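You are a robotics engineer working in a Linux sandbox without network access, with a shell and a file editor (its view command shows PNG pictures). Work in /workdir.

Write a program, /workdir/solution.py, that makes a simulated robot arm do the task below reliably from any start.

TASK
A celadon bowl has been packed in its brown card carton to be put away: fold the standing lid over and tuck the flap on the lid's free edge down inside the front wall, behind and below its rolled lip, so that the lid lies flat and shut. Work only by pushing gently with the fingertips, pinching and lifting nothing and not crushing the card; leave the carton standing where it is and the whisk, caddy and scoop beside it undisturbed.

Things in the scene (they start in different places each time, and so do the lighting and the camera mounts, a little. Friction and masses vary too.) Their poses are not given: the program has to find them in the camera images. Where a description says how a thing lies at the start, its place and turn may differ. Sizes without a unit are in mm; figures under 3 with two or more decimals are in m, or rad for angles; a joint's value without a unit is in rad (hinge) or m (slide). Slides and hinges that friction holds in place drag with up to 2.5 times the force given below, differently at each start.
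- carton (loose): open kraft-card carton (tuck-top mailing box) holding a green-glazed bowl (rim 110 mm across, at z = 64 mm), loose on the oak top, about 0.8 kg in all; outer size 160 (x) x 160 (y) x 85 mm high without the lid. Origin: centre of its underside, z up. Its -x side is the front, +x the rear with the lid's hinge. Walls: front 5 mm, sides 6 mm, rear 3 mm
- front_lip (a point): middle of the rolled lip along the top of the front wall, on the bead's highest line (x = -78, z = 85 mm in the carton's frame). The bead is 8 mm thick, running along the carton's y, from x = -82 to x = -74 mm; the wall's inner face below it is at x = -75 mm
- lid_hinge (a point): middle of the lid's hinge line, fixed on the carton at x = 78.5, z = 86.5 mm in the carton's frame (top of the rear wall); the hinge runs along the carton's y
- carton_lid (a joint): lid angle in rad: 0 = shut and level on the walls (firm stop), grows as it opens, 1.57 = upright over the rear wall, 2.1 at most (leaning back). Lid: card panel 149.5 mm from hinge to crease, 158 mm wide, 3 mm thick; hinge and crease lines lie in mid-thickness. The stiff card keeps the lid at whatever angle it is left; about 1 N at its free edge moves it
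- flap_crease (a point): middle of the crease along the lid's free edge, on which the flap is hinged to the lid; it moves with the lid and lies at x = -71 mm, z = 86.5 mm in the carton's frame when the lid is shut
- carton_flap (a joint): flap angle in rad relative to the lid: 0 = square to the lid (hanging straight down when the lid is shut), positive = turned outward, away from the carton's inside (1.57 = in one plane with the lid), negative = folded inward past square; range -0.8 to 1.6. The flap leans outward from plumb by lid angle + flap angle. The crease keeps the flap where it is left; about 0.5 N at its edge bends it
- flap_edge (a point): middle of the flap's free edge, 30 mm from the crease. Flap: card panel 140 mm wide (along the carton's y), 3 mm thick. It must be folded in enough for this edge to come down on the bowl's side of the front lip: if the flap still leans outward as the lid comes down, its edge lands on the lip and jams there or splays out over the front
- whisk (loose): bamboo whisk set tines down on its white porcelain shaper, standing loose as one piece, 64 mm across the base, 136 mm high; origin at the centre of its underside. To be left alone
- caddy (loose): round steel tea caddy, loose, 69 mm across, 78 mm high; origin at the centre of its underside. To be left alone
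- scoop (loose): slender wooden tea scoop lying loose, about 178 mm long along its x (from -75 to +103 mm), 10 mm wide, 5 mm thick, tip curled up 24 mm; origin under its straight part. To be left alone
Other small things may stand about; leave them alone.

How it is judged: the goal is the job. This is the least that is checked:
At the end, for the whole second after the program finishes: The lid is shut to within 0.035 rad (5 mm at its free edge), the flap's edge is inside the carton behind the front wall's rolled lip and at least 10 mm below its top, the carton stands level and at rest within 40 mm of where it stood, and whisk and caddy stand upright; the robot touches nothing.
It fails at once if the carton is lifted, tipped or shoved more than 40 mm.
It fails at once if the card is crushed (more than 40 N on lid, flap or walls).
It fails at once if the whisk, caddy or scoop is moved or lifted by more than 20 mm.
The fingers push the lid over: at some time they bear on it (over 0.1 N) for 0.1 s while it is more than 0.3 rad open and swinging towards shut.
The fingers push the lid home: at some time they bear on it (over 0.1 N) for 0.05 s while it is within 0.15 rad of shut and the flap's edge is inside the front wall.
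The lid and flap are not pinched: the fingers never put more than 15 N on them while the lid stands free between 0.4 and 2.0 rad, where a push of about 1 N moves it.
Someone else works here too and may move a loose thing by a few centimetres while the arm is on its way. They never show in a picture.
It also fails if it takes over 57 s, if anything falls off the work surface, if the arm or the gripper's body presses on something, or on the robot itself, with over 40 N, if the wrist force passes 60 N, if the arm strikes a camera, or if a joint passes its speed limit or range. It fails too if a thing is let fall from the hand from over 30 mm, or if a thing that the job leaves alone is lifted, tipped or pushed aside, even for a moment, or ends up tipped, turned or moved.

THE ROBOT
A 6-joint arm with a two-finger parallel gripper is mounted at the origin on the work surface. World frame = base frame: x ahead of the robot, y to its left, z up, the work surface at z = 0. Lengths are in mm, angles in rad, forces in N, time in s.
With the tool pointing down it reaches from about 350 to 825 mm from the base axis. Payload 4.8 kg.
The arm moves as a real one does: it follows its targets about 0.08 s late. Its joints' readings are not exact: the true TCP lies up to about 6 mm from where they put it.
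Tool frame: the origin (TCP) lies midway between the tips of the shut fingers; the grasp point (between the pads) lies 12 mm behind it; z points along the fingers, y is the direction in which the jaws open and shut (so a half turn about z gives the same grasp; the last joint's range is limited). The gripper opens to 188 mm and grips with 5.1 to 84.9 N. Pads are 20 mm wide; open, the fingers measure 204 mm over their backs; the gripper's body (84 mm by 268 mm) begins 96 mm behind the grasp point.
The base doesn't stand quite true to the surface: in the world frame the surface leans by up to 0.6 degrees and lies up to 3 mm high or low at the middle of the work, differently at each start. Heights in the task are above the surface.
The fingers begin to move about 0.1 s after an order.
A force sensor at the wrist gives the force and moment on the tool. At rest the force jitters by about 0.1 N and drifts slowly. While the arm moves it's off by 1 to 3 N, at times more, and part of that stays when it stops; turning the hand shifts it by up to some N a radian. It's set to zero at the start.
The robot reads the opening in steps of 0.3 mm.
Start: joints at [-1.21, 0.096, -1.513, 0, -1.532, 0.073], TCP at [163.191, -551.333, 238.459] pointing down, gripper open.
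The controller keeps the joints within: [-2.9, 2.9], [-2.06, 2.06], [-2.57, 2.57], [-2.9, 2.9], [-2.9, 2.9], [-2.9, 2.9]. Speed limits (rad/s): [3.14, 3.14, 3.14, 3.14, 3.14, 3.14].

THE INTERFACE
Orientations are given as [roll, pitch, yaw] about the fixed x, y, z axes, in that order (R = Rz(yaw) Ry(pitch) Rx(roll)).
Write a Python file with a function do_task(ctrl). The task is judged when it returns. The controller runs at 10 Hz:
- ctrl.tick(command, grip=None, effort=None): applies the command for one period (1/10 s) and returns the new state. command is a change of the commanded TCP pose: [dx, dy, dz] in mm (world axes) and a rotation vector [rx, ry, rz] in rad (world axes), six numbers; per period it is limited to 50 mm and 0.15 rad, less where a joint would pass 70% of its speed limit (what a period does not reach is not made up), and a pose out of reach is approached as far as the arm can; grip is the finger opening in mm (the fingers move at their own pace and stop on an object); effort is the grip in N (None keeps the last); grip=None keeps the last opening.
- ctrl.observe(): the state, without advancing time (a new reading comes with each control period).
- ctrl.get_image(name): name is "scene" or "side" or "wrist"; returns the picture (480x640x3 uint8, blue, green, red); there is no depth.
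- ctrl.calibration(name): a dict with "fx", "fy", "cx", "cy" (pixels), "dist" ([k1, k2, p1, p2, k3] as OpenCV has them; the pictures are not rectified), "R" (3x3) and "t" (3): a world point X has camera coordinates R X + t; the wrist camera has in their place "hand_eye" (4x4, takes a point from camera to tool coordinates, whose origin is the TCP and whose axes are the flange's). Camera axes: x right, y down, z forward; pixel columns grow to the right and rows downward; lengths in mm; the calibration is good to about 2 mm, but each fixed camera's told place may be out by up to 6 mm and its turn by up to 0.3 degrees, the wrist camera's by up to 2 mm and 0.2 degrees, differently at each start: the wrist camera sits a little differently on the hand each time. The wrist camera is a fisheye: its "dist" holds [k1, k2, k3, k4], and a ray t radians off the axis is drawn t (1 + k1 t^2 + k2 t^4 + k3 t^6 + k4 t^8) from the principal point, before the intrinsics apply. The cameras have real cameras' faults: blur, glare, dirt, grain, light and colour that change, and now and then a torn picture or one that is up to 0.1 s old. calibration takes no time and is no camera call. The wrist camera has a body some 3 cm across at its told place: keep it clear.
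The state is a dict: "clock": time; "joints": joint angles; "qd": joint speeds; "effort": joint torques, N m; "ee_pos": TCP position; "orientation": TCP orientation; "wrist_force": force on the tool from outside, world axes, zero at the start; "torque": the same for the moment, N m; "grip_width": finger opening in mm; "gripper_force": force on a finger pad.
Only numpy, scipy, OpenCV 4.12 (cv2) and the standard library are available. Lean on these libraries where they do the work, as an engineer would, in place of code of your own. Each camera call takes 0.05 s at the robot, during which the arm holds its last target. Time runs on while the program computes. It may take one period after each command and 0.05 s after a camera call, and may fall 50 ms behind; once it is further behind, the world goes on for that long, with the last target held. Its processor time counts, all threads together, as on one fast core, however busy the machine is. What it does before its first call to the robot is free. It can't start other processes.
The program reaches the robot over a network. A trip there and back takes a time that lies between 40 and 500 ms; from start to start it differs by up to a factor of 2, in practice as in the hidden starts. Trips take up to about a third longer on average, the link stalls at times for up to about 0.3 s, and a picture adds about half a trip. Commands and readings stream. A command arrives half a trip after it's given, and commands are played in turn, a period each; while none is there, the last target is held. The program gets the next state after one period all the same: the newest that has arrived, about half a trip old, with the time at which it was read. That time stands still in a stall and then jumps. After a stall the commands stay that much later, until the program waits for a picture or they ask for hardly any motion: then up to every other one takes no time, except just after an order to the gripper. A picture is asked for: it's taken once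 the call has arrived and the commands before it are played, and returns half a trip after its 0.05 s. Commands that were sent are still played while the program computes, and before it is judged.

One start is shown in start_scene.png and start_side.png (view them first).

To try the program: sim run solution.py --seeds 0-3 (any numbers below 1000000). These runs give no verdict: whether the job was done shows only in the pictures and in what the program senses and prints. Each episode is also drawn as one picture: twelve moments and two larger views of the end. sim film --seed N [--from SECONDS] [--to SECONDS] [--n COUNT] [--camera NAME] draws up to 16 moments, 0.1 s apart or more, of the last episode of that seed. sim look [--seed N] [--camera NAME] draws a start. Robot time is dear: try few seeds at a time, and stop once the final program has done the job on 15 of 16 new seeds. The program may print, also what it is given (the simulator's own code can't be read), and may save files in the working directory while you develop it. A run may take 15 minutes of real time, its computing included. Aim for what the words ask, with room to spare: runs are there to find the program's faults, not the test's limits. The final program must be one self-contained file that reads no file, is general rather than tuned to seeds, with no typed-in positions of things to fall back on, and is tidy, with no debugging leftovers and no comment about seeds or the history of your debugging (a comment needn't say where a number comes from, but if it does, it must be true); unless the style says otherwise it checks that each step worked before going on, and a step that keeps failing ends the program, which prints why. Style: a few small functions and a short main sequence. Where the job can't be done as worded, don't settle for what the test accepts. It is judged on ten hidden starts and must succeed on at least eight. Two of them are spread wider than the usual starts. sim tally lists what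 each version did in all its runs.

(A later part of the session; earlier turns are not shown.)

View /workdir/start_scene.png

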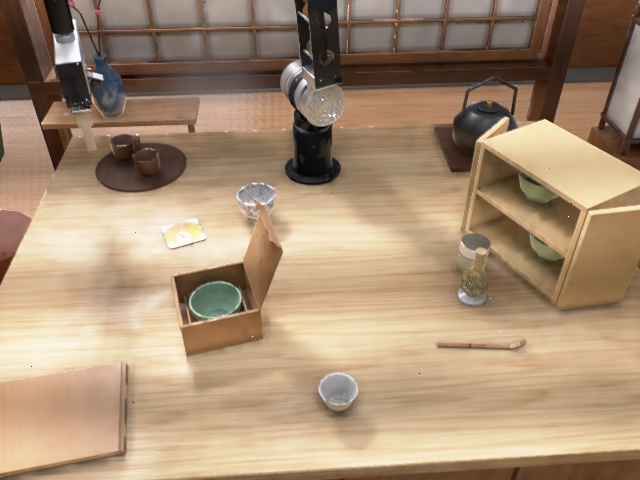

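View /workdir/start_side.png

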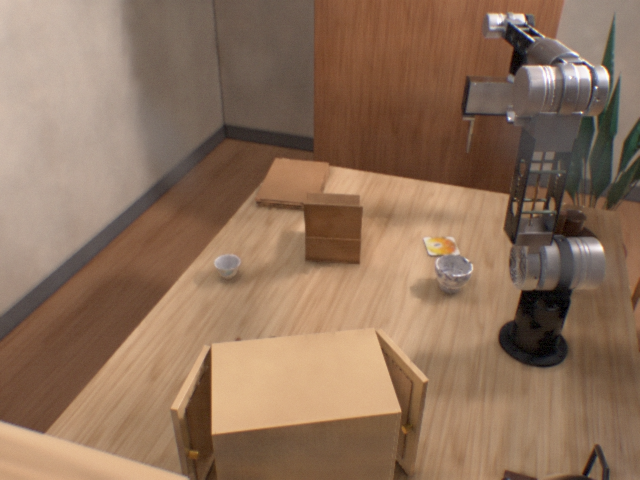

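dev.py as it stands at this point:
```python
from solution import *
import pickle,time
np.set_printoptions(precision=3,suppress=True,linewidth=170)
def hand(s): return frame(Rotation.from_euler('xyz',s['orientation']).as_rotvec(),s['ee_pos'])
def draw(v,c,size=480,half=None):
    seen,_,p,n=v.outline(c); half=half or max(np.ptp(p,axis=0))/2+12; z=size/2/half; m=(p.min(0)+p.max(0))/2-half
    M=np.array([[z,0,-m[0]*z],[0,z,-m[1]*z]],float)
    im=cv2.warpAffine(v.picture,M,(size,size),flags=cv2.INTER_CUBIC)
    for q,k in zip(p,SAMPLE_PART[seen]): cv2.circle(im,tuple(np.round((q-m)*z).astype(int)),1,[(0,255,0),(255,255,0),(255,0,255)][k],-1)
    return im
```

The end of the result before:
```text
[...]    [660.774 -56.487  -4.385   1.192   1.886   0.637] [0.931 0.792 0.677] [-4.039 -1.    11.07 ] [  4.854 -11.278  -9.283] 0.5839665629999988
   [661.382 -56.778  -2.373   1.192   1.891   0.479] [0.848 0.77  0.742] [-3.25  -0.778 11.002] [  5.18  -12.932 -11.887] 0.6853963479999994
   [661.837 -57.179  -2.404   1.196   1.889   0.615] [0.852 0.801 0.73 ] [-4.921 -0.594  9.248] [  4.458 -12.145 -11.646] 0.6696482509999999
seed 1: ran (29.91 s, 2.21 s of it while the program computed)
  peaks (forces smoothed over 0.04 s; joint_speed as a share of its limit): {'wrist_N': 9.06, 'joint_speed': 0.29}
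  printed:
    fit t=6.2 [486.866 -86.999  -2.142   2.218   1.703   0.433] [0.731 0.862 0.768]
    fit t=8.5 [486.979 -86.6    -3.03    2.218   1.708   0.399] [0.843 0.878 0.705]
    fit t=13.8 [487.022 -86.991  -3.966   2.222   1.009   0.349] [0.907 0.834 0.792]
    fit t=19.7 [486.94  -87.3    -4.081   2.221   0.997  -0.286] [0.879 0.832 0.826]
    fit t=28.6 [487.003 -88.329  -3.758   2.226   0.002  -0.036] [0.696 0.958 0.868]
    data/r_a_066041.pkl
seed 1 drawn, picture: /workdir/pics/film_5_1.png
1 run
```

```bash
cd /workdir; cat > show.py <<'E'
from dev import *
import sys
d=pickle.load(open(sys.argv[1],'rb'))
V=lambda i:View(d['shots'][i][1],d['cal'][d['shots'][i][0]],hand(d['shots'][i][2]))
cols=[np.vstack([draw2(V(n-k),c) for k in (1,2,3)]) for n,g,c in d['fits'][-5:]]
cv2.imwrite('m1.png',np.hstack(cols))
if len(sys.argv)>2:
    c=d['fits'][-2][2]; B=np.linalg.inv(part_frames(c)[0])
    for cmd,s in d['log']:
        if float(sys.argv[2])<s['clock']<float(sys.argv[3]): print('%.2f'%s['clock'],(B[:3,:3]@cmd[:3]).round(1),apply(B,s['ee_pos']).round(1),(B[:3,:3]@s['wrist_force']).round(1))
E
cat >> dev.py <<'E'
def draw2(v,c,size=380):
    if v.picture.shape[1]==640: v.offset=v.match(c,30,1)[1]
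    return draw(v,c,size)
E
python3 show.py data/r_a_066041.pkl 9 28; sim film --seed 1 --from 9.5 --to 27 --n 16
```

View /workdir/m1.png

View /workdir/pics/film_5_1.png

```text
9.08 [-5.3 -0.  -0.1] [137.    0.  222.9] [ 0.1 -2.  -0.1]
9.18 [-1.9 -0.  -0. ] [129.8   0.  222.8] [ 0.2 -2.3  0.2]
9.28 [-0.5  0.   0. ] [124.7   0.6 222.8] [ 0.3 -2.4  0. ]
9.38 [-1.5  0.   0. ] [123.1   0.9 222.9] [ 1.4 -2.1 -0.2]
9.48 [-2.5  0.   0. ] [123.5  -0.  223. ] [ 0.5 -1.8  0.1]
9.58 [-3.4  0.   0. ] [122.4  -0.9 223. ] [ 1.1 -2.3  0.3]
9.68 [-4.3  0.   0. ] [120.   -1.3 223. ] [ 0.4 -2.2  0. ]
9.78 [-5.1  0.  -0. ] [116.3  -1.4 223. ] [ 0.4 -2.   0.3]
9.88 [-5.8  0.  -0.2] [111.4  -1.1 223. ] [ 0.4 -2.1  0.1]
9.98 [-6.3  0.  -0.5] [106.2  -1.2 223. ] [ 2.4 -2.8  0.5]
10.08 [-6.7  0.  -0.9] [ 99.8  -1.  222.7] [ 0.7 -2.8  0.9]
10.18 [-7.   0.  -1.3] [ 93.1  -0.8 222. ] [ 1.4 -2.5  1.5]
10.28 [-7.1  0.  -1.7] [ 86.1  -0.6 220.9] [ 0.4 -2.4  0.9]
10.38 [-7.1  0.  -2.2] [ 78.9  -0.6 219.4] [ 0.8 -2.3  1. ]
10.48 [-6.9  0.  -2.5] [ 71.8  -0.5 217.4] [ 0.6 -2.4  1.1]
10.58 [-6.6  0.  -2.8] [ 64.7  -0.5 215.1] [ 1.  -2.4  0.7]
10.68 [-6.1  0.  -3. ] [ 58.   -0.5 212.4] [ 0.7 -1.5  1.1]
10.78 [-5.5  0.  -3.1] [ 51.6  -0.5 209.5] [ 1.6 -2.8  0.6]
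10.88 [-4.9  0.  -3.1] [ 45.6  -0.4 206.5] [ 0.6 -2.   0.8]
10.98 [-4.2  0.  -2.9] [ 40.4  -0.3 203.3] [ 0.6 -2.1  1.3]
11.08 [-3.4  0.  -2.6] [ 35.8  -0.3 200.3] [ 1.1 -1.5  1.7]
11.18 [-2.7  0.  -2.1] [ 32.   -0.2 197.6] [ 0.8 -2.   1.1]
11.28 [-1.9  0.  -1.6] [ 28.9  -0.2 195.2] [ 0.6 -2.2  1. ]
11.38 [-1.2  0.  -1. ] [ 26.6  -0.2 193.3] [ 0.5 -2.3  1.1]
11.48 [-0.4  0.  -0.3] [ 25.   -0.2 191.9] [ 0.5 -2.1  0.9]
11.58 [ 1. -0.  1.] [ 24.2  -0.2 191.2] [ 0.4 -2.3  0.9]
11.68 [ 2.5 -0.   2.5] [ 24.1  -0.2 191.2] [ 0.3 -2.1  0.4]
11.78 [ 3.1 -0.   3.1] [ 24.2  -0.1 191.2] [-0.1 -2.4 -0.6]
11.88 [ 2.5 -0.   2.5] [ 26.1   0.8 193.9] [ 0.5 -1.9  0.3]
11.98 [ 1. -0.  1.] [ 29.5   1.1 197.5] [-0.1 -1.6  0. ]
12.08 [0.  0.  2.4] [ 32.    0.4 200.1] [ 0.2 -2.3 -0.3]
12.18 [0.  0.  6.8] [ 33.6   0.4 201.4] [ 0.6 -2.  -0.4]
12.28 [0.  0.  9.8] [ 34.1   0.4 205.5] [ 0.3 -2.1 -0.8]
12.38 [ 0.   0.  10.9] [ 34.    0.  213.9] [ 0.1 -2.2 -0.8]
12.48 [ 3.9 -0.   5.9] [ 33.9  -0.3 224.5] [ 0.9 -1.7  0.1]
12.58 [ 6.8 -0.   0. ] [ 34.5  -0.4 233.6] [ 0.1 -2.7  0.3]
12.68 [ 2.4 -0.   0. ] [ 38.3   0.6 238.4] [-0.   0.5  1.1]
12.78 [0. 0. 0.] [ 44.6  -2.1 240. ] [ 0.6 -1.9  0.5]
12.88 [0. 0. 0.] [ 47.5  -2.5 238.9] [-0.3 -1.9  0.3]
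12.98 [0. 0. 0.] [ 47.  -1. 238.] [-0.1 -2.  -0. ]
13.93 [-1.9  0.  -0. ] [ 47.4  -0.4 236.9] [ 0.5 -2.3  0. ]
14.03 [-5.5  0.  -0. ] [ 47.   -0.  236.9] [ 0.1 -2.3 -0.1]
14.12 [-8.6  0.  -0. ] [ 45.3   0.6 236.1] [ 0.6 -2.4 -0.4]
14.22 [-11.   0.  -0.] [ 38.3   0.5 236. ] [ 0.3 -1.6  1.1]
14.32 [-12.6   0.   -0. ] [ 27.9   0.1 236.3] [ 1.  -2.   0.5]
14.43 [-13.1   0.   -0. ] [ 15.5   0.1 236.5] [ 0.3 -2.3 -0.1]
14.53 [-12.6   0.   -0. ] [  2.3   0.1 236.5] [ 1.2 -2.1 -0. ]
14.62 [-11.   0.  -0.] [-10.8   0.1 236.5] [ 0.7 -2.6  0.2]
14.72 [-3.9  0.  -4.7] [-23.    0.3 236.4] [ 0.5 -1.8  0.1]
14.82 [ 0.   0.  -5.5] [-34.2   0.1 234.5] [-0.5 -2.3  0.7]
14.93 [ 0.   0.  -1.9] [-36.4   0.9 231.3] [ 0.8 -2.5  0.3]
15.03 [ 0.   0.  -0.3] [-34.5  -0.5 228.4] [-0.4 -1.7 -0.2]
15.12 [ 0.   0.  -0.8] [-33.2  -0.6 226.4] [ 0.6 -1.9  0.2]
15.22 [ 0.   0.  -1.3] [-33.2  -0.5 225.2] [ 0.4 -2.2 -0. ]
15.32 [ 0.   0.  -1.8] [-33.1  -0.4 223.8] [ 0.2 -2.3 -0.1]
15.43 [ 0.   0.  -2.2] [-33.1  -0.4 222.1] [-0.1 -2.3  0.7]
15.53 [ 0.   0.  -2.5] [-33.   -0.3 219.7] [ 0.6 -2.1  0.1]
15.62 [ 0.   0.  -2.7] [-33.   -0.3 217.3] [ 0.4 -1.9 -0.2]
15.72 [ 0.   0.  -2.8] [-33.   -0.3 214.7] [ 0.3 -2.  -0.1]
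15.82 [ 0.5  0.  -2.7] [-33.   -0.3 212. ] [ 0.6 -2.2 -0.2]
15.93 [ 0.8  0.  -2.5] [-33.   -0.2 209.3] [ 0.2 -2.3  1. ]
16.02 [ 1.   0.  -2.2] [-32.9  -0.2 206.5] [ 0.3 -2.   1.2]
16.12 [ 1.1  0.  -1.9] [-32.7  -0.1 203.5] [-0.1 -1.7  0.9]
16.23 [ 1.   0.  -1.4] [-31.5  -0.1 200.6] [ 0.4 -1.9  1.2]
16.32 [ 0.8  0.  -1. ] [-30.2  -0.1 198.2] [-0.1 -2.4  0.8]
16.43 [ 0.6  0.  -0.6] [-29.4  -0.2 197.5] [-0.7 -1.7  0.6]
16.52 [ 0.2  0.  -0.2] [-29.3  -0.  197.4] [-0.4 -2.1  0.5]
16.62 [0. 0. 0.] [-28.9   0.1 197.4] [-0.9 -2.6  0.4]
16.73 [0. 0. 0.] [-28.4  -0.1 197.5] [-0.5 -2.1  0.4]
16.82 [0. 0. 0.] [-28.4   0.  197.6] [-0.6 -2.   0.2]
16.93 [-0.8 -0.   0.8] [-28.4  -0.  197.6] [-0.6 -2.1  0.1]
17.02 [-2. -0.  2.] [-28.1   0.1 197.6] [-0.7 -2.6  0.5]
17.12 [-2.5 -0.   2.5] [-27.4   0.8 197.9] [-0.2 -2.7 -0.7]
17.23 [-2. -0.  2.] [-26.5   1.8 201.5] [ 0.7 -2.4 -0.5]
17.32 [-0.8 -0.   0.8] [-29.5   0.3 204.1] [ 0.2 -2.2 -0.7]
17.43 [0.  0.  1.9] [-32.2  -0.1 205.6] [ 0.3 -2.  -0.3]
17.52 [0.  0.  5.7] [-33.5   0.  206.6] [ 0.2 -2.3 -0.1]
17.62 [0. 0. 9.] [-34.    0.2 209.8] [ 1.  -1.8 -0.3]
17.73 [ 0.   0.  11.7] [-34.4   0.2 216.1] [ 1.1 -2.9 -0.5]
17.82 [11.6  0.   2. ] [-34.7   0.1 225.3] [ 0.5 -2.4 -0.6]
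17.93 [14.7  0.   0. ] [-35.4  -0.2 233.9] [-2.8 -0.5  0.5]
18.02 [14.7  0.   0. ] [-21.9  -0.9 238. ] [ 1.  -3.5  0.2]
18.12 [13.7  0.   0. ] [ -5.2   0.  237.6] [ 0.2 -2.3  0.3]
18.23 [11.7  0.   0. ] [ 11.8   1.7 237.1] [ 2.  -0.4  1. ]
18.32 [9. 0. 0.] [ 24.9   0.7 236.9] [ 0.4 -2.7  0.1]
18.43 [5.7 0.  0. ] [ 36.3  -0.5 236.7] [ 0.6 -2.2  0.3]
18.52 [1.9 0.  0. ] [ 45.   -1.8 236.5] [ 1.8 -3.1  0.5]
18.62 [0. 0. 0.] [ 48.4  -1.2 236.4] [ 1.  -2.7 -0.3]
18.73 [0. 0. 0.] [ 49.   -0.7 236.2] [ 0. -2. -0.]
18.82 [0. 0. 0.] [ 49.   -0.7 236.1] [-0.1 -2.2  0.1]
19.82 [-2.5  0.  -0.1] [ 48.1   0.2 236.2] [ 0.1 -2.1 -0. ]
19.93 [-7.1  0.1 -0.4] [ 47.5   0.8 236.1] [ 0.2 -2.1 -0.4]
20.02 [-9.5  0.1 -1.3] [ 43.9   1.8 235.2] [ 0.9 -1.9 -0.8]
20.12 [  0.    0.  -11.4] [ 35.5   1.4 234.5] [ 1.2 -1.9  0.6]
20.23 [  0.    0.  -10.2] [ 25.6   0.3 230.4] [ 0.9 -3.2  1.2]
20.32 [ 0.   0.  -7.1] [ 24.4  -0.2 221.4] [-1.7 -0.8  0.6]
20.43 [ 0.   0.  -2.5] [ 27.2   1.1 211.3] [ 1.5 -4.2 -1.1]
20.52 [0. 0. 0.] [ 28.3   2.2 205.4] [ 0.3 -2.3 -0.2]
20.62 [0. 0. 0.] [ 28.3   1.5 203.6] [-0.  -1.7 -0.3]
20.73 [0. 0. 0.] [ 28.3   1.  203.5] [ 0.1 -1.8  0.3]
20.82 [-0.3 -0.  -0.2] [ 28.4   0.7 203.4] [ 0.3 -2.   0.4]
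20.93 [-0.8  0.  -0.5] [ 28.4   0.6 203.3] [ 0.1 -1.9  0.3]
21.02 [-1.3  0.  -0.8] [ 28.4   0.2 202.7] [ 0.4 -2.1 -0.1]
21.12 [-1.8 -0.  -1.2] [ 28.2  -0.2 201.6] [ 0.5 -2.1  0.2]
21.23 [-2.3  0.  -1.5] [ 27.4  -0.4 200.1] [ 0.4 -1.9 -0.3]
21.32 [-2.8 -0.  -1.8] [ 25.6   0.2 198.1] [ 0.5 -2.1  0.1]
21.43 [-3.1 -0.  -2.2] [ 23.2   1.  195.8] [ 0.5 -2.1 -0.1]
21.52 [-3.5  0.  -2.5] [ 19.8   0.9 194.4] [ 1.3 -1.8  0.2]
21.62 [-3.7 -0.  -3. ] [ 16.2   0.7 192.6] [ 1.  -1.5 -0.3]
21.73 [-4.  -0.  -3.3] [ 12.2   0.4 190.4] [ 0.7 -1.5  0.9]
21.82 [-4.  -0.  -3.8] [  8.1   0.4 187.5] [ 1.2 -2.   0.8]
21.93 [-4.1 -0.  -4.1] [  3.9   0.3 184.2] [ 1.  -1.4 -0.2]
22.02 [-4.1  0.  -4.4] [ -0.2   0.3 180.4] [ 1.1 -1.5  0.3]
22.12 [-3.9 -0.  -4.8] [ -4.4   0.3 176.2] [ 0.9 -1.8 -0.1]
22.23 [-3.8 -0.  -5.1] [ -8.4   0.2 171.7] [ 0.2 -1.9  0.6]
22.32 [-3.6 -0.  -5.3] [-12.3   0.1 166.8] [ 0.6 -1.7  0.3]
22.43 [-3.3  0.  -5.5] [-16.1  -0.  161.8] [ 0.4 -1.6  0.2]
22.52 [-2.9 -0.  -5.6] [-19.8  -0.4 156.9] [ 0.8 -1.4  0.7]
22.62 [-2.6 -0.  -5.6] [-23.5  -0.9 152.1] [ 1.  -1.4  0.6]
22.73 [-2.3 -0.  -5.6] [-26.8  -1.5 147.3] [ 0.  -1.9  1.1]
22.82 [-2.   0.  -5.5] [-29.2  -1.3 141.1] [-0.1 -2.5  1.1]
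22.93 [-1.6  0.  -5.3] [-31.1  -1.  134.9] [ 0.1 -2.5  1. ]
23.02 [-1.3 -0.  -5. ] [-32.9  -0.9 129.1] [ 0.1 -2.1  0.7]
23.12 [-1.  -0.  -4.6] [-34.3  -0.8 123.6] [ 0.2 -1.9  0.1]
23.23 [-0.8 -0.  -4.2] [-35.5  -0.8 118.6] [-0.5 -2.4  0.6]
23.32 [-0.6 -0.  -3.8] [-36.3  -0.8 114.1] [ 0.3 -1.6  0.7]
23.43 [-0.4 -0.  -3.3] [-36.9  -0.7 110. ] [ 0.2 -2.4  0.6]
23.52 [-0.2  0.  -2.7] [-37.   -0.4 106.4] [ 0.  -2.4  0.4]
23.62 [-0.2 -0.  -2.2] [-37.2  -0.2 103.4] [-0.3 -2.1  0.8]
23.73 [-0.1 -0.  -1.6] [-37.3  -0.  100.9] [ 0.2 -1.9  0.3]
23.82 [-0.1  0.  -0.9] [-37.4   0.   99. ] [-0.6 -2.6  0.5]
23.93 [-0.  -0.  -0.3] [-37.4   0.1  97.7] [-0.1 -2.3  0.5]
24.02 [0. 0. 0.] [-37.4   0.1  97. ] [ 0.1 -2.6  0.4]
24.12 [0. 0. 0.] [-37.5   0.1  96.8] [-0.1 -2.3  0.7]
24.23 [0. 0. 0.] [-37.5   0.1  96.8] [ 0.1 -2.4  0.6]
24.32 [ 0.   0.  -0.5] [-37.5   0.1  96.8] [ 0.3 -2.6  0.7]
24.43 [ 0.   0.  -0.5] [-37.5   0.1  96.8] [ 0.1 -2.2  0.4]
24.52 [ 0.   0.  -0.5] [-37.5   0.1  96.2] [-0.2 -2.7  0.2]
24.62 [ 0.   0.  -0.5] [-37.4   0.2  95.5] [ 0.3 -2.4  0.2]
24.73 [ 0.   0.  -0.5] [-37.5   0.2  95. ] [ 0.1 -2.7  0.7]
24.82 [ 0.   0.  -0.5] [-37.5   0.2  94.6] [ 0.2 -2.7  0.5]
24.93 [ 0.   0.  -0.5] [-37.5   0.2  94.1] [ 0.2 -2.5  0.4]
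25.02 [ 0.   0.  -0.5] [-37.5   0.3  93.6] [-0.1 -2.7  0.7]
25.12 [ 0.   0.  -0.5] [-37.5   0.3  93.1] [ 0.  -2.5  0.5]
25.23 [ 0.   0.  -0.5] [-37.5   0.3  92.6] [ 0.  -2.3  0.7]
25.32 [ 0.   0.  -0.5] [-37.5   0.3  92.1] [-0.3 -2.7  0.7]
25.43 [ 0.   0.  -0.5] [-37.5   0.3  91.6] [ 0.2 -2.3  0.8]
25.52 [ 0.   0.  -0.5] [-37.5   0.3  91.1] [-0.1 -2.4  0.5]
25.62 [ 0.   0.  -0.5] [-37.5   0.3  90.6] [-0.3 -2.3  0.5]
25.73 [ 0.   0.  -0.5] [-37.5   0.3  90.1] [-0.2 -2.5  0.6]
25.82 [ 0.   0.  -0.5] [-37.6   0.3  89.6] [-0.3 -2.3  0.7]
25.93 [ 0.   0.  -0.5] [-37.6   0.3  89.1] [-0.2 -2.7  0.7]
26.02 [ 0.   0.  -0.5] [-37.6   0.3  88.6] [-0.2 -2.3  0.5]
26.12 [ 0.   0.  -0.5] [-37.6   0.3  88.3] [ 0.2 -2.3  1.9]
26.23 [ 0.   0.  -0.5] [-37.6   0.3  88.2] [ 0.2 -2.1  3.8]
26.32 [ 0.   0.  -0.5] [-37.6   0.3  88. ] [ 0.2 -2.5  6. ]
26.43 [ 0.   0.  -0.5] [-37.6   0.3  88. ] [ 0.3 -2.2  7.7]
26.52 [0.  0.  1.7] [-37.6   0.3  87.9] [ 0.6 -2.4  9.1]
26.62 [0.  0.  4.6] [-37.6   0.4  87.9] [ 0.5 -2.4  9.2]
26.73 [0.  0.  6.3] [-37.6   0.3  87.9] [ 0.2 -2.6  8.9]
26.82 [0.  0.  6.3] [-35.8   1.9  88.7] [ 0.9 -1.6 -0.9]
26.93 [0.  0.  4.6] [-33.2   4.6  94.8] [ 0.7 -1.9  0.5]
27.02 [0.  0.  1.7] [-35.5   2.3 103. ] [ 0.5 -2.7  0.6]
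27.12 [ 2.1  0.  -0.4] [-36.4   1.4 107.9] [ 0.1 -1.9  0.7]
27.23 [ 5.  0. -1.] [-36.5   1.3 109.9] [ 0.4 -2.2 -0.6]
27.32 [ 5.  0. -1.] [-36.7   0.9 112.1] [-0.1 -2.3  0.9]
27.43 [ 2.1  0.  -0.4] [-33.2   1.5 111. ] [-0.5 -1.7  0.4]
27.52 [0. 0. 0.] [-25.    2.1 109.6] [ 2.2 -0.   1.3]
27.62 [0. 0. 0.] [-21.9  -0.6 108.8] [ 0.3 -2.5  0.4]
27.73 [0. 0. 0.] [-22.5  -0.2 108.5] [ 0.3 -2.2 -0.1]
picture: /workdir/pics/part_0_1.png
```

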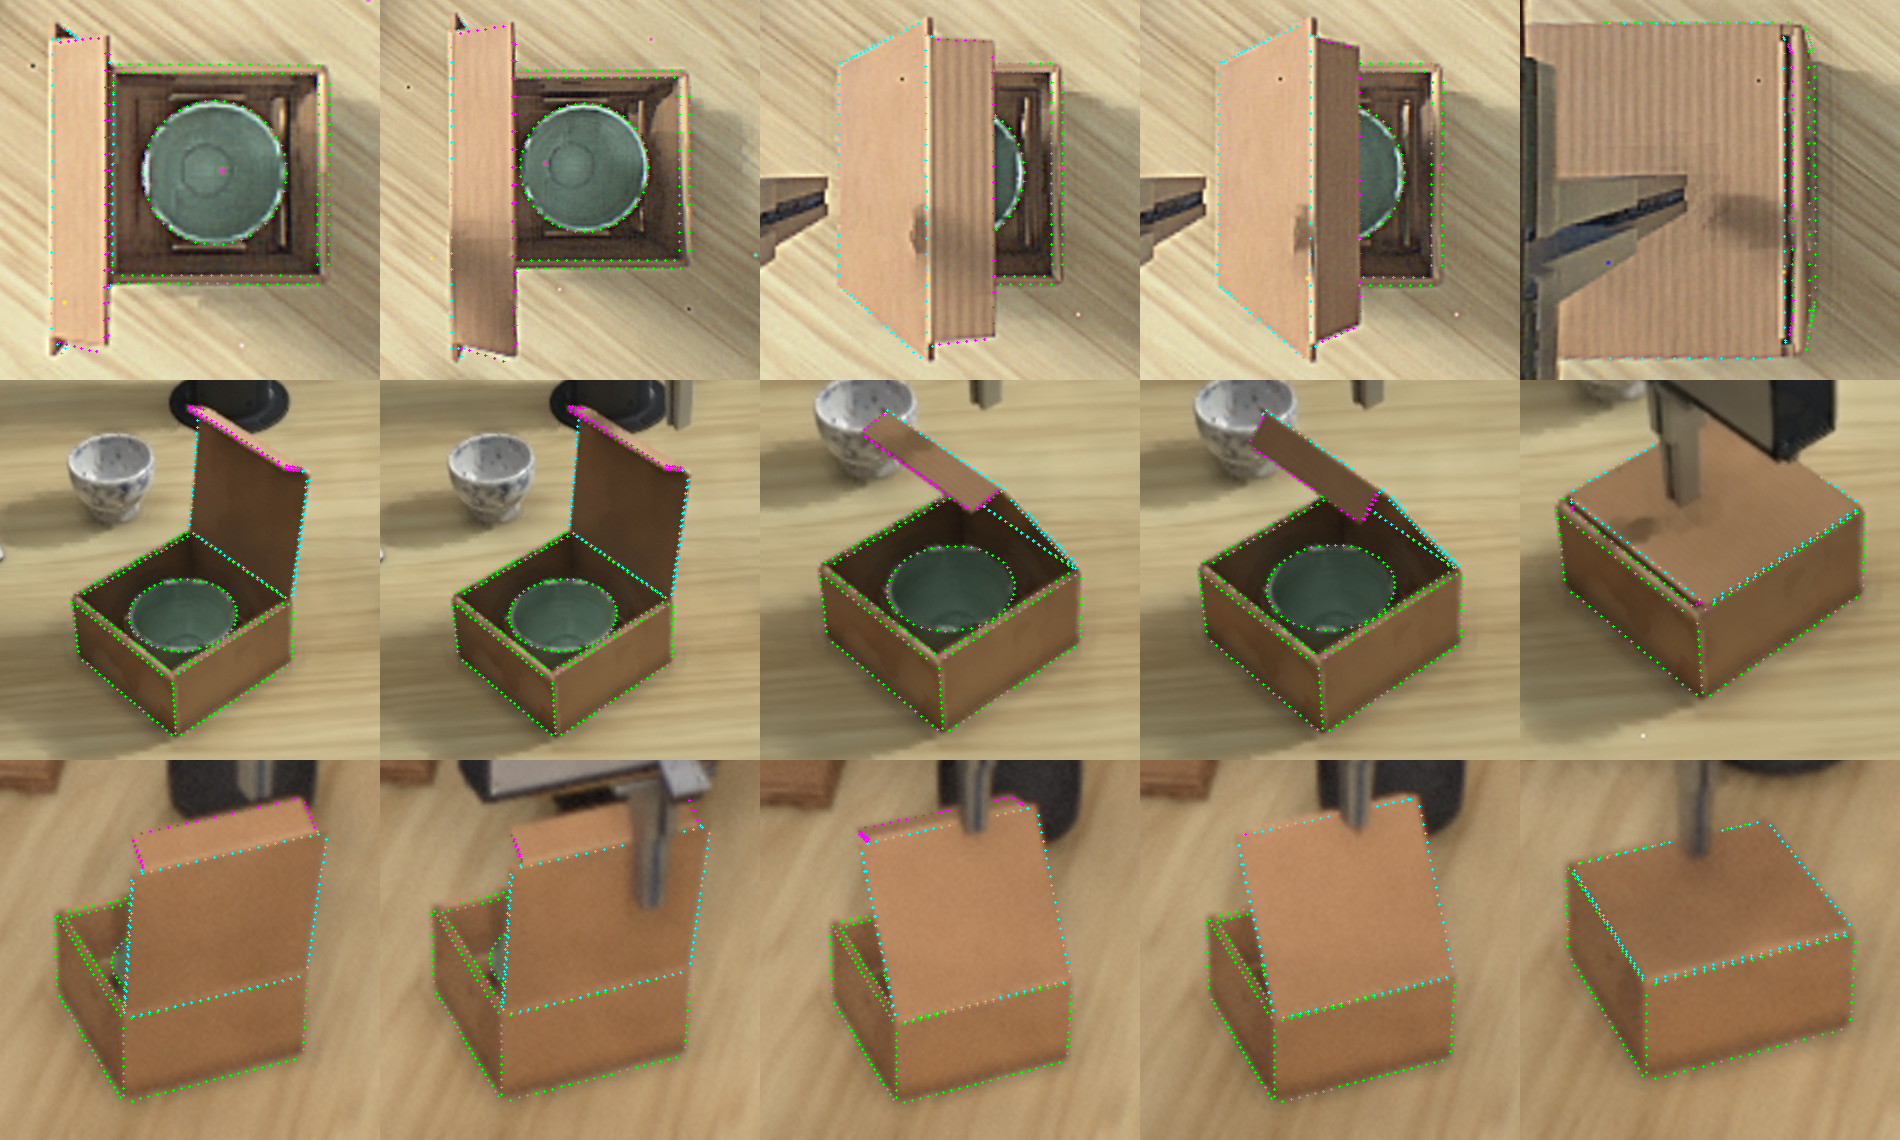

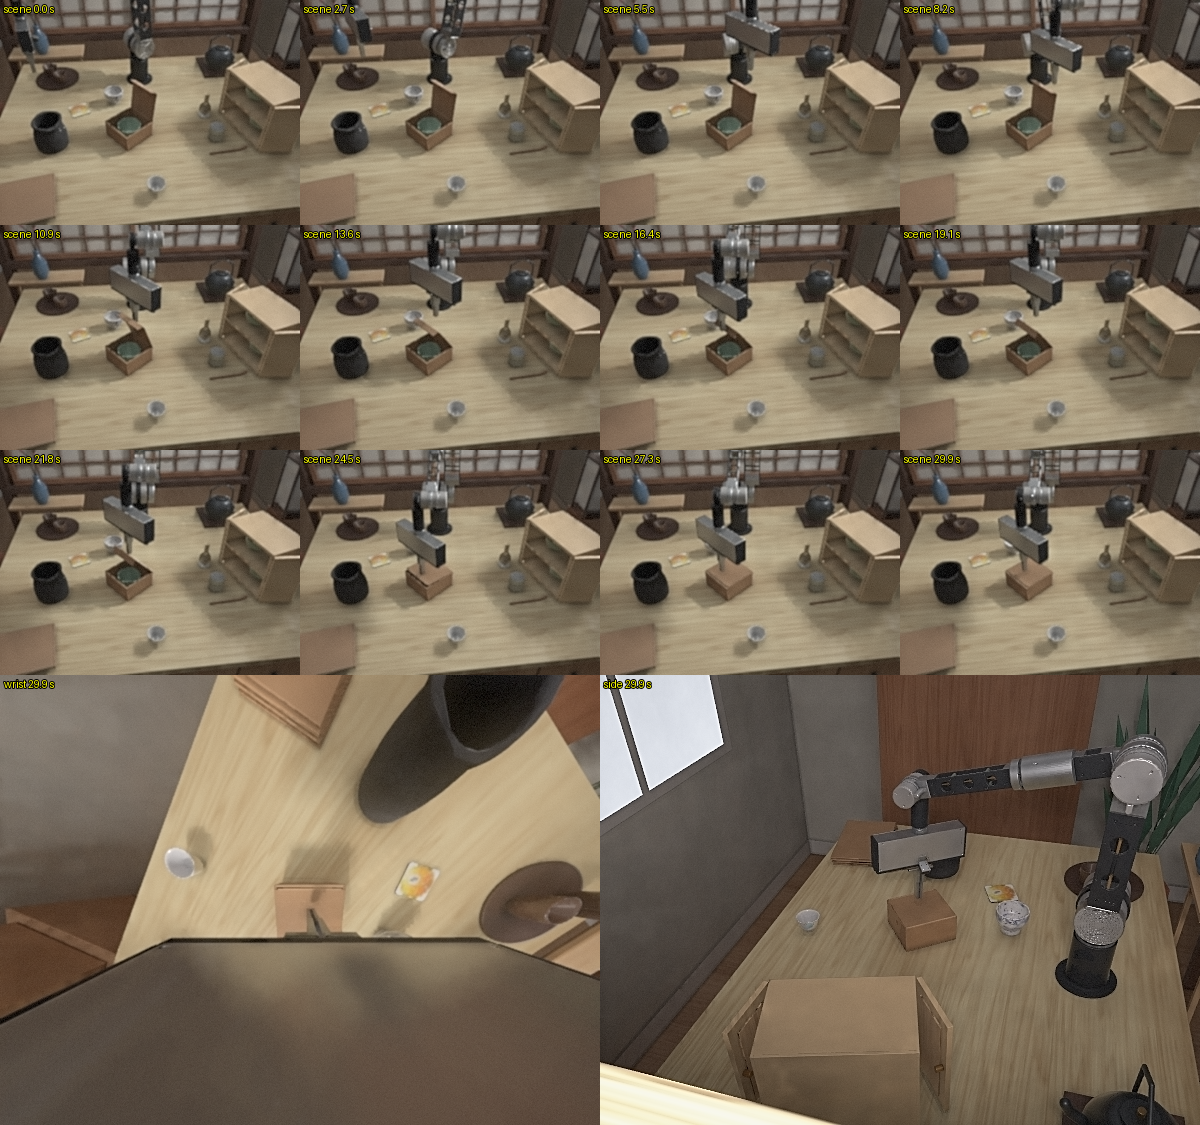

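```bash
cd /workdir; cat > t4.py <<'E'
from dev import *
import glob
S=[]
for f in glob.glob('data/p1_*'): S+=pickle.load(open(f,'rb'))['log']
d=pickle.load(open('data/r_a_066041.pkl','rb')); S+=[s for c,s in d['log']]
q=np.array([s['joints'] for s in S]); P=np.array([s['ee_pos'] for s in S])
def F(a,b): return np.stack([np.ones_like(a),np.exp(1j*a),np.exp(1j*(a-b))],-1)
w=P[:,2]+1j*np.hypot(P[:,0],P[:,1]); k=np.linalg.lstsq(F(q[:,1],q[:,2]),w,rcond=None)[0]; print(k,abs(F(q[:,1],q[:,2])@k-w).std())
for z in (100,220,260,280,300): print(z,k[0].imag+np.sqrt((abs(k[1])+abs(k[2]))**2-(z-k[0].real)**2))
v=[View(d['shots'][i][1],d['cal'][d['shots'][i][0]],hand(d['shots'][i][2])) for i in (0,1)]
for px in ((470,248),(556,324),(625,325)): print(v[0].point_at_height(px,0))
for h in (200,230,260): print(h,v[0].point_at_height((486,148),h),v[0].point_at_height((586,215),h))
cv2.imwrite('m2.png',np.hstack([w.picture for w in v]))
E
python3 t4.py; for s in $(seq 20 43); do sim look --seed $s; done > looks.txt; cat > t5.py <<'E'
from dev import *
d=pickle.load(open('data/r_a_066041.pkl','rb')); ims=[]
for l in open('looks.txt'):
    im=cv2.imread(l.split()[1]); v=View(im,d['cal']['scene'],hand(d['shots'][0][2])); b=find_bowl(v)
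    B,G,R=cv2.split(np.log(cv2.GaussianBlur(im,(0,0),2)+np.float32(10))); p=v.project(b[None])[0].astype(int)
    e=(G-R-np.median(G-R))[p[1]-8:p[1]+8,p[0]-10:p[0]+10]; e2=(G-B)[p[1]-8:p[1]+8,p[0]-10:p[0]+10]
    c=search([v,View(im,d['cal']['scene'],v.hand)],b); print(c,'%.2f %.2f %.2f'%(np.median(e),np.median(e2),support(v,c)),(b-c[:3])[:2]); ims.append(draw(v,c,310))
cv2.imwrite('m1.png',np.vstack([np.hstack(ims[i:i+6]) for i in range(0,24,6)]))
E
python3 t5.py
```

View /workdir/m1.png

```text
[-123.043+0.849j  382.593-0.049j  536.994-1.533j] 0.8747080805770195
100 892.9787403473966
220 854.0577422956176
260 836.8643830314589
280 827.4081341804366
300 817.3526951006912
[406.932 388.537   0.   ]
[668.551 495.613   0.   ]
[686.712 640.153   0.   ]
200 [277.535 434.344 200.   ] [556.124 555.385 200.   ]
230 [325.553 413.07  230.   ] [593.211 529.362 230.   ]
260 [373.57  391.797 260.   ] [630.298 503.339 260.   ]
[451.277  29.21  -15.903   1.757   1.744   0.101] 0.33 0.19 0.88 [18.407 -2.069]
Traceback (most recent call last):
  File "/workdir/t5.py", line 5, in <module>
    B,G,R=cv2.split(np.log(cv2.GaussianBlur(im,(0,0),2)+np.float32(10))); p=v.project(b[None])[0].astype(int)
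                                                                                      ~^^^^^^
TypeError: 'NoneType' object is not subscriptable
```

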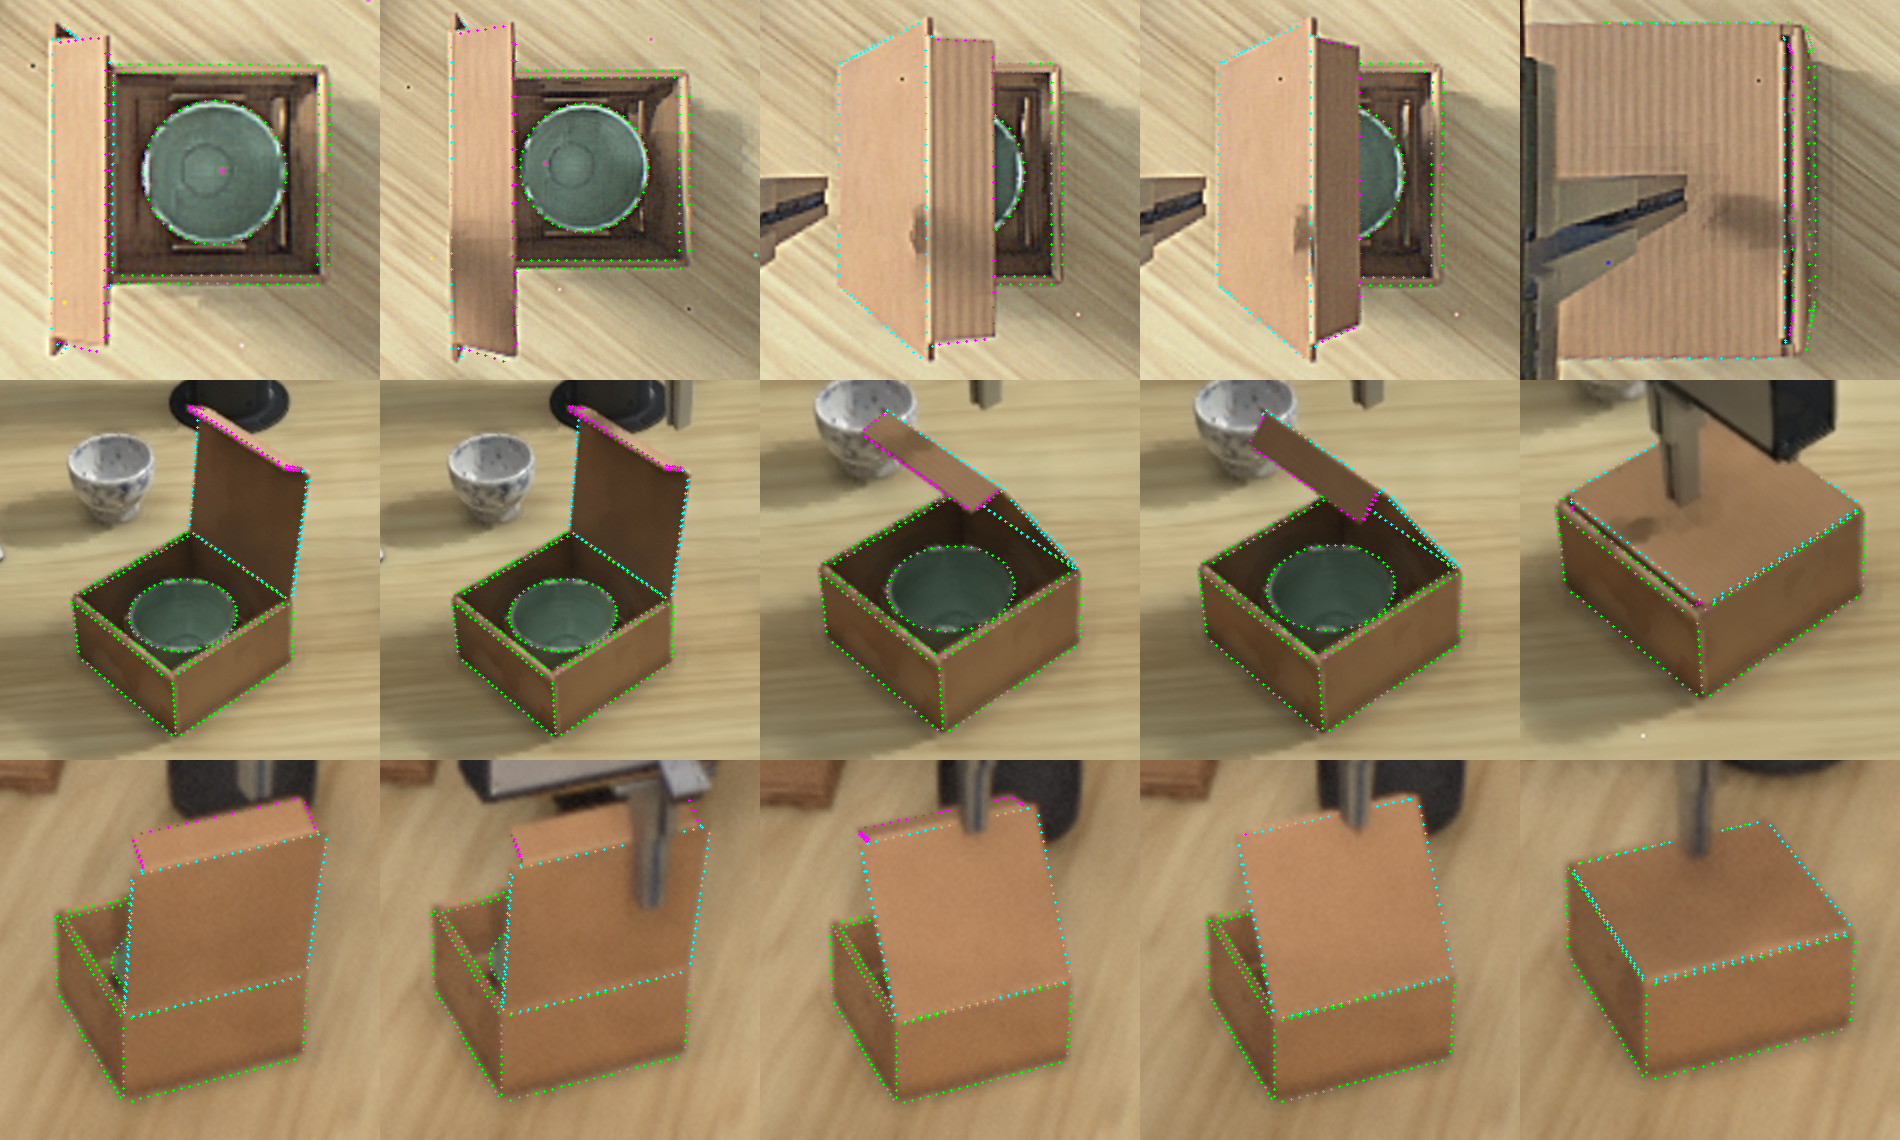

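```bash
cd /workdir; cat > t6.py <<'E'
from dev import *
d=pickle.load(open('data/r_a_066041.pkl','rb')); ims=[]
fs=[l.split()[1] for l in open('looks.txt')]+[f'pics/look_{i}.png' for i in range(1,13)]
for f in fs:
    im=cv2.imread(f); v=View(im,d['cal']['scene'],hand(d['shots'][0][2]))
    B,G,R=cv2.split(np.log(cv2.GaussianBlur(im,(0,0),2)+np.float32(10))); g=G-R
    r=cv2.GaussianBlur(g,(0,0),9)-cv2.GaussianBlur(g,(0,0),27)
    pk=np.argwhere(r==cv2.dilate(r,np.ones((41,41)))); pk=pk[np.argsort(-r[tuple(pk.T)])]
    o=[(r[tuple(p)],p[::-1],v.point_at_height(p[::-1],64)) for p in pk]; o=[x for x in o if 250<np.hypot(*x[2][:2])<900]
    print(f,['%.3f %s'%x[:2] for x in o[:3]],o[0][2]); ims.append(cv2.getRectSubPix(im,(230,230),tuple(map(float,o[0][1]-[0,20]))))
cv2.imwrite('m1.png',np.vstack([np.hstack(ims[i:i+8]) for i in range(0,24,8)]))
E
python3 t6.py
```

View /workdir/m1.png

```text
/workdir/pics/look_14.png ['0.270 [327 255]', '0.190 [84 80]', '0.135 [466 105]'] [469.985  30.286  64.   ]
/workdir/pics/look_15.png ['0.121 [289 287]', '0.082 [81 83]', '0.078 [ 95 259]'] [563.643 -61.507  64.   ]
/workdir/pics/look_16.png ['0.303 [311 283]', '0.182 [109  83]', '0.150 [482 118]'] [556.346 -14.318  64.   ]
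/workdir/pics/look_17.png ['0.274 [319 276]', '0.128 [490 130]', '0.116 [113  86]'] [536.487   4.931  64.   ]
/workdir/pics/look_18.png ['0.248 [299 309]', '0.171 [478 118]', '0.169 [98 79]'] [629.603 -46.101  64.   ]
/workdir/pics/look_19.png ['0.205 [246 246]', '0.137 [115  78]', '0.129 [  0 127]'] [ 420.005 -148.613   64.   ]
/workdir/pics/look_20.png ['0.296 [293 265]', '0.164 [100  88]', '0.136 [483 114]'] [495.442 -47.736  64.   ]
/workdir/pics/look_21.png ['0.243 [342 324]', '0.156 [111  84]', '0.116 [486 124]'] [679.278  34.661  64.   ]
/workdir/pics/look_22.png ['0.260 [361 277]', '0.172 [90 88]', '0.149 [477 120]'] [548.986  94.053  64.   ]
/workdir/pics/look_23.png ['0.125 [269 287]', '0.089 [112  86]', '0.075 [112 258]'] [ 559.257 -103.265   64.   ]
/workdir/pics/look_24.png ['0.288 [256 323]', '0.219 [94 92]', '0.113 [472 120]'] [ 658.794 -133.682   64.   ]
/workdir/pics/look_25.png ['0.241 [285 265]', '0.158 [472 110]', '0.149 [92 87]'] [493.624 -65.134  64.   ]
/workdir/pics/look_26.png ['0.268 [258 240]', '0.191 [97 86]', '0.141 [473 102]'] [ 401.39  -120.841   64.   ]
/workdir/pics/look_27.png ['0.233 [271 265]', '0.185 [103  86]', '0.141 [486 113]'] [490.443 -95.571  64.   ]
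/workdir/pics/look_28.png ['0.292 [322 293]', '0.177 [89 71]', '0.157 [476 103]'] [588.724   5.396  64.   ]
/workdir/pics/look_29.png ['0.266 [252 320]', '0.158 [91 86]', '0.093 [102 257]'] [ 649.907 -141.301   64.   ]
/workdir/pics/look_30.png ['0.272 [243 284]', '0.169 [94 95]', '0.114 [475 126]'] [ 544.412 -157.366   64.   ]
/workdir/pics/look_31.png ['0.286 [257 324]', '0.157 [96 89]', '0.123 [502  99]'] [ 661.667 -131.812   64.   ]
/workdir/pics/look_32.png ['0.187 [262 302]', '0.108 [97 88]', '0.069 [102 260]'] [ 601.924 -119.624   64.   ]
/workdir/pics/look_33.png ['0.238 [254 293]', '0.171 [88 98]', '0.143 [464 116]'] [ 573.95 -135.1    64.  ]
/workdir/pics/look_34.png ['0.289 [318 264]', '0.145 [105  76]', '0.109 [481 117]'] [497.861   7.022  64.   ]
/workdir/pics/look_35.png ['0.301 [283 326]', '0.214 [94 77]', '0.146 [483 114]'] [672.338 -81.282  64.   ]
/workdir/pics/look_36.png ['0.278 [248 245]', '0.115 [489 106]', '0.078 [335 382]'] [ 416.933 -144.03    64.   ]
/workdir/pics/look_37.png ['0.249 [217 319]', '0.134 [94 93]', '0.082 [466 125]'] [ 639.91 -210.23   64.  ]
pics/look_1.png ['0.223 [301 322]', '0.165 [97 70]', '0.117 [474 111]'] [665.464 -45.218  64.   ]
pics/look_2.png ['0.266 [275 267]', '0.234 [87 91]', '0.109 [467 114]'] [497.879 -87.24   64.   ]
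pics/look_3.png ['0.268 [242 290]', '0.189 [105  80]', '0.121 [488 106]'] [ 562.392 -159.731   64.   ]
pics/look_4.png ['0.284 [226 293]', '0.162 [99 76]', '0.121 [484 107]'] [ 567.876 -192.867   64.   ]
pics/look_5.png ['0.228 [271 336]', '0.158 [90 87]', '0.118 [473 118]'] [ 695.818 -106.009   64.   ]
pics/look_6.png ['0.310 [359 316]', '0.233 [99 78]', '0.124 [334 388]'] [661.479  71.464  64.   ]
pics/look_7.png ['0.258 [239 317]', '0.134 [87 79]', '0.095 [332 392]'] [ 639.05  -166.805   64.   ]
pics/look_8.png ['0.232 [348 312]', '0.148 [93 83]', '0.145 [477 103]'] [648.27   51.206  64.   ]
pics/look_9.png ['0.274 [339 277]', '0.170 [104  95]', '0.165 [483 125]'] [544.074  47.173  64.   ]
pics/look_10.png ['0.282 [320 293]', '0.194 [93 84]', '0.122 [477 113]'] [588.289   1.26   64.   ]
pics/look_11.png ['0.265 [250 292]', '0.156 [92 68]', '0.134 [58 82]'] [ 570.111 -143.282   64.   ]
pics/look_12.png ['0.258 [331 298]', '0.209 [100  77]', '0.119 [481 111]'] [605.243  22.171  64.   ]
```

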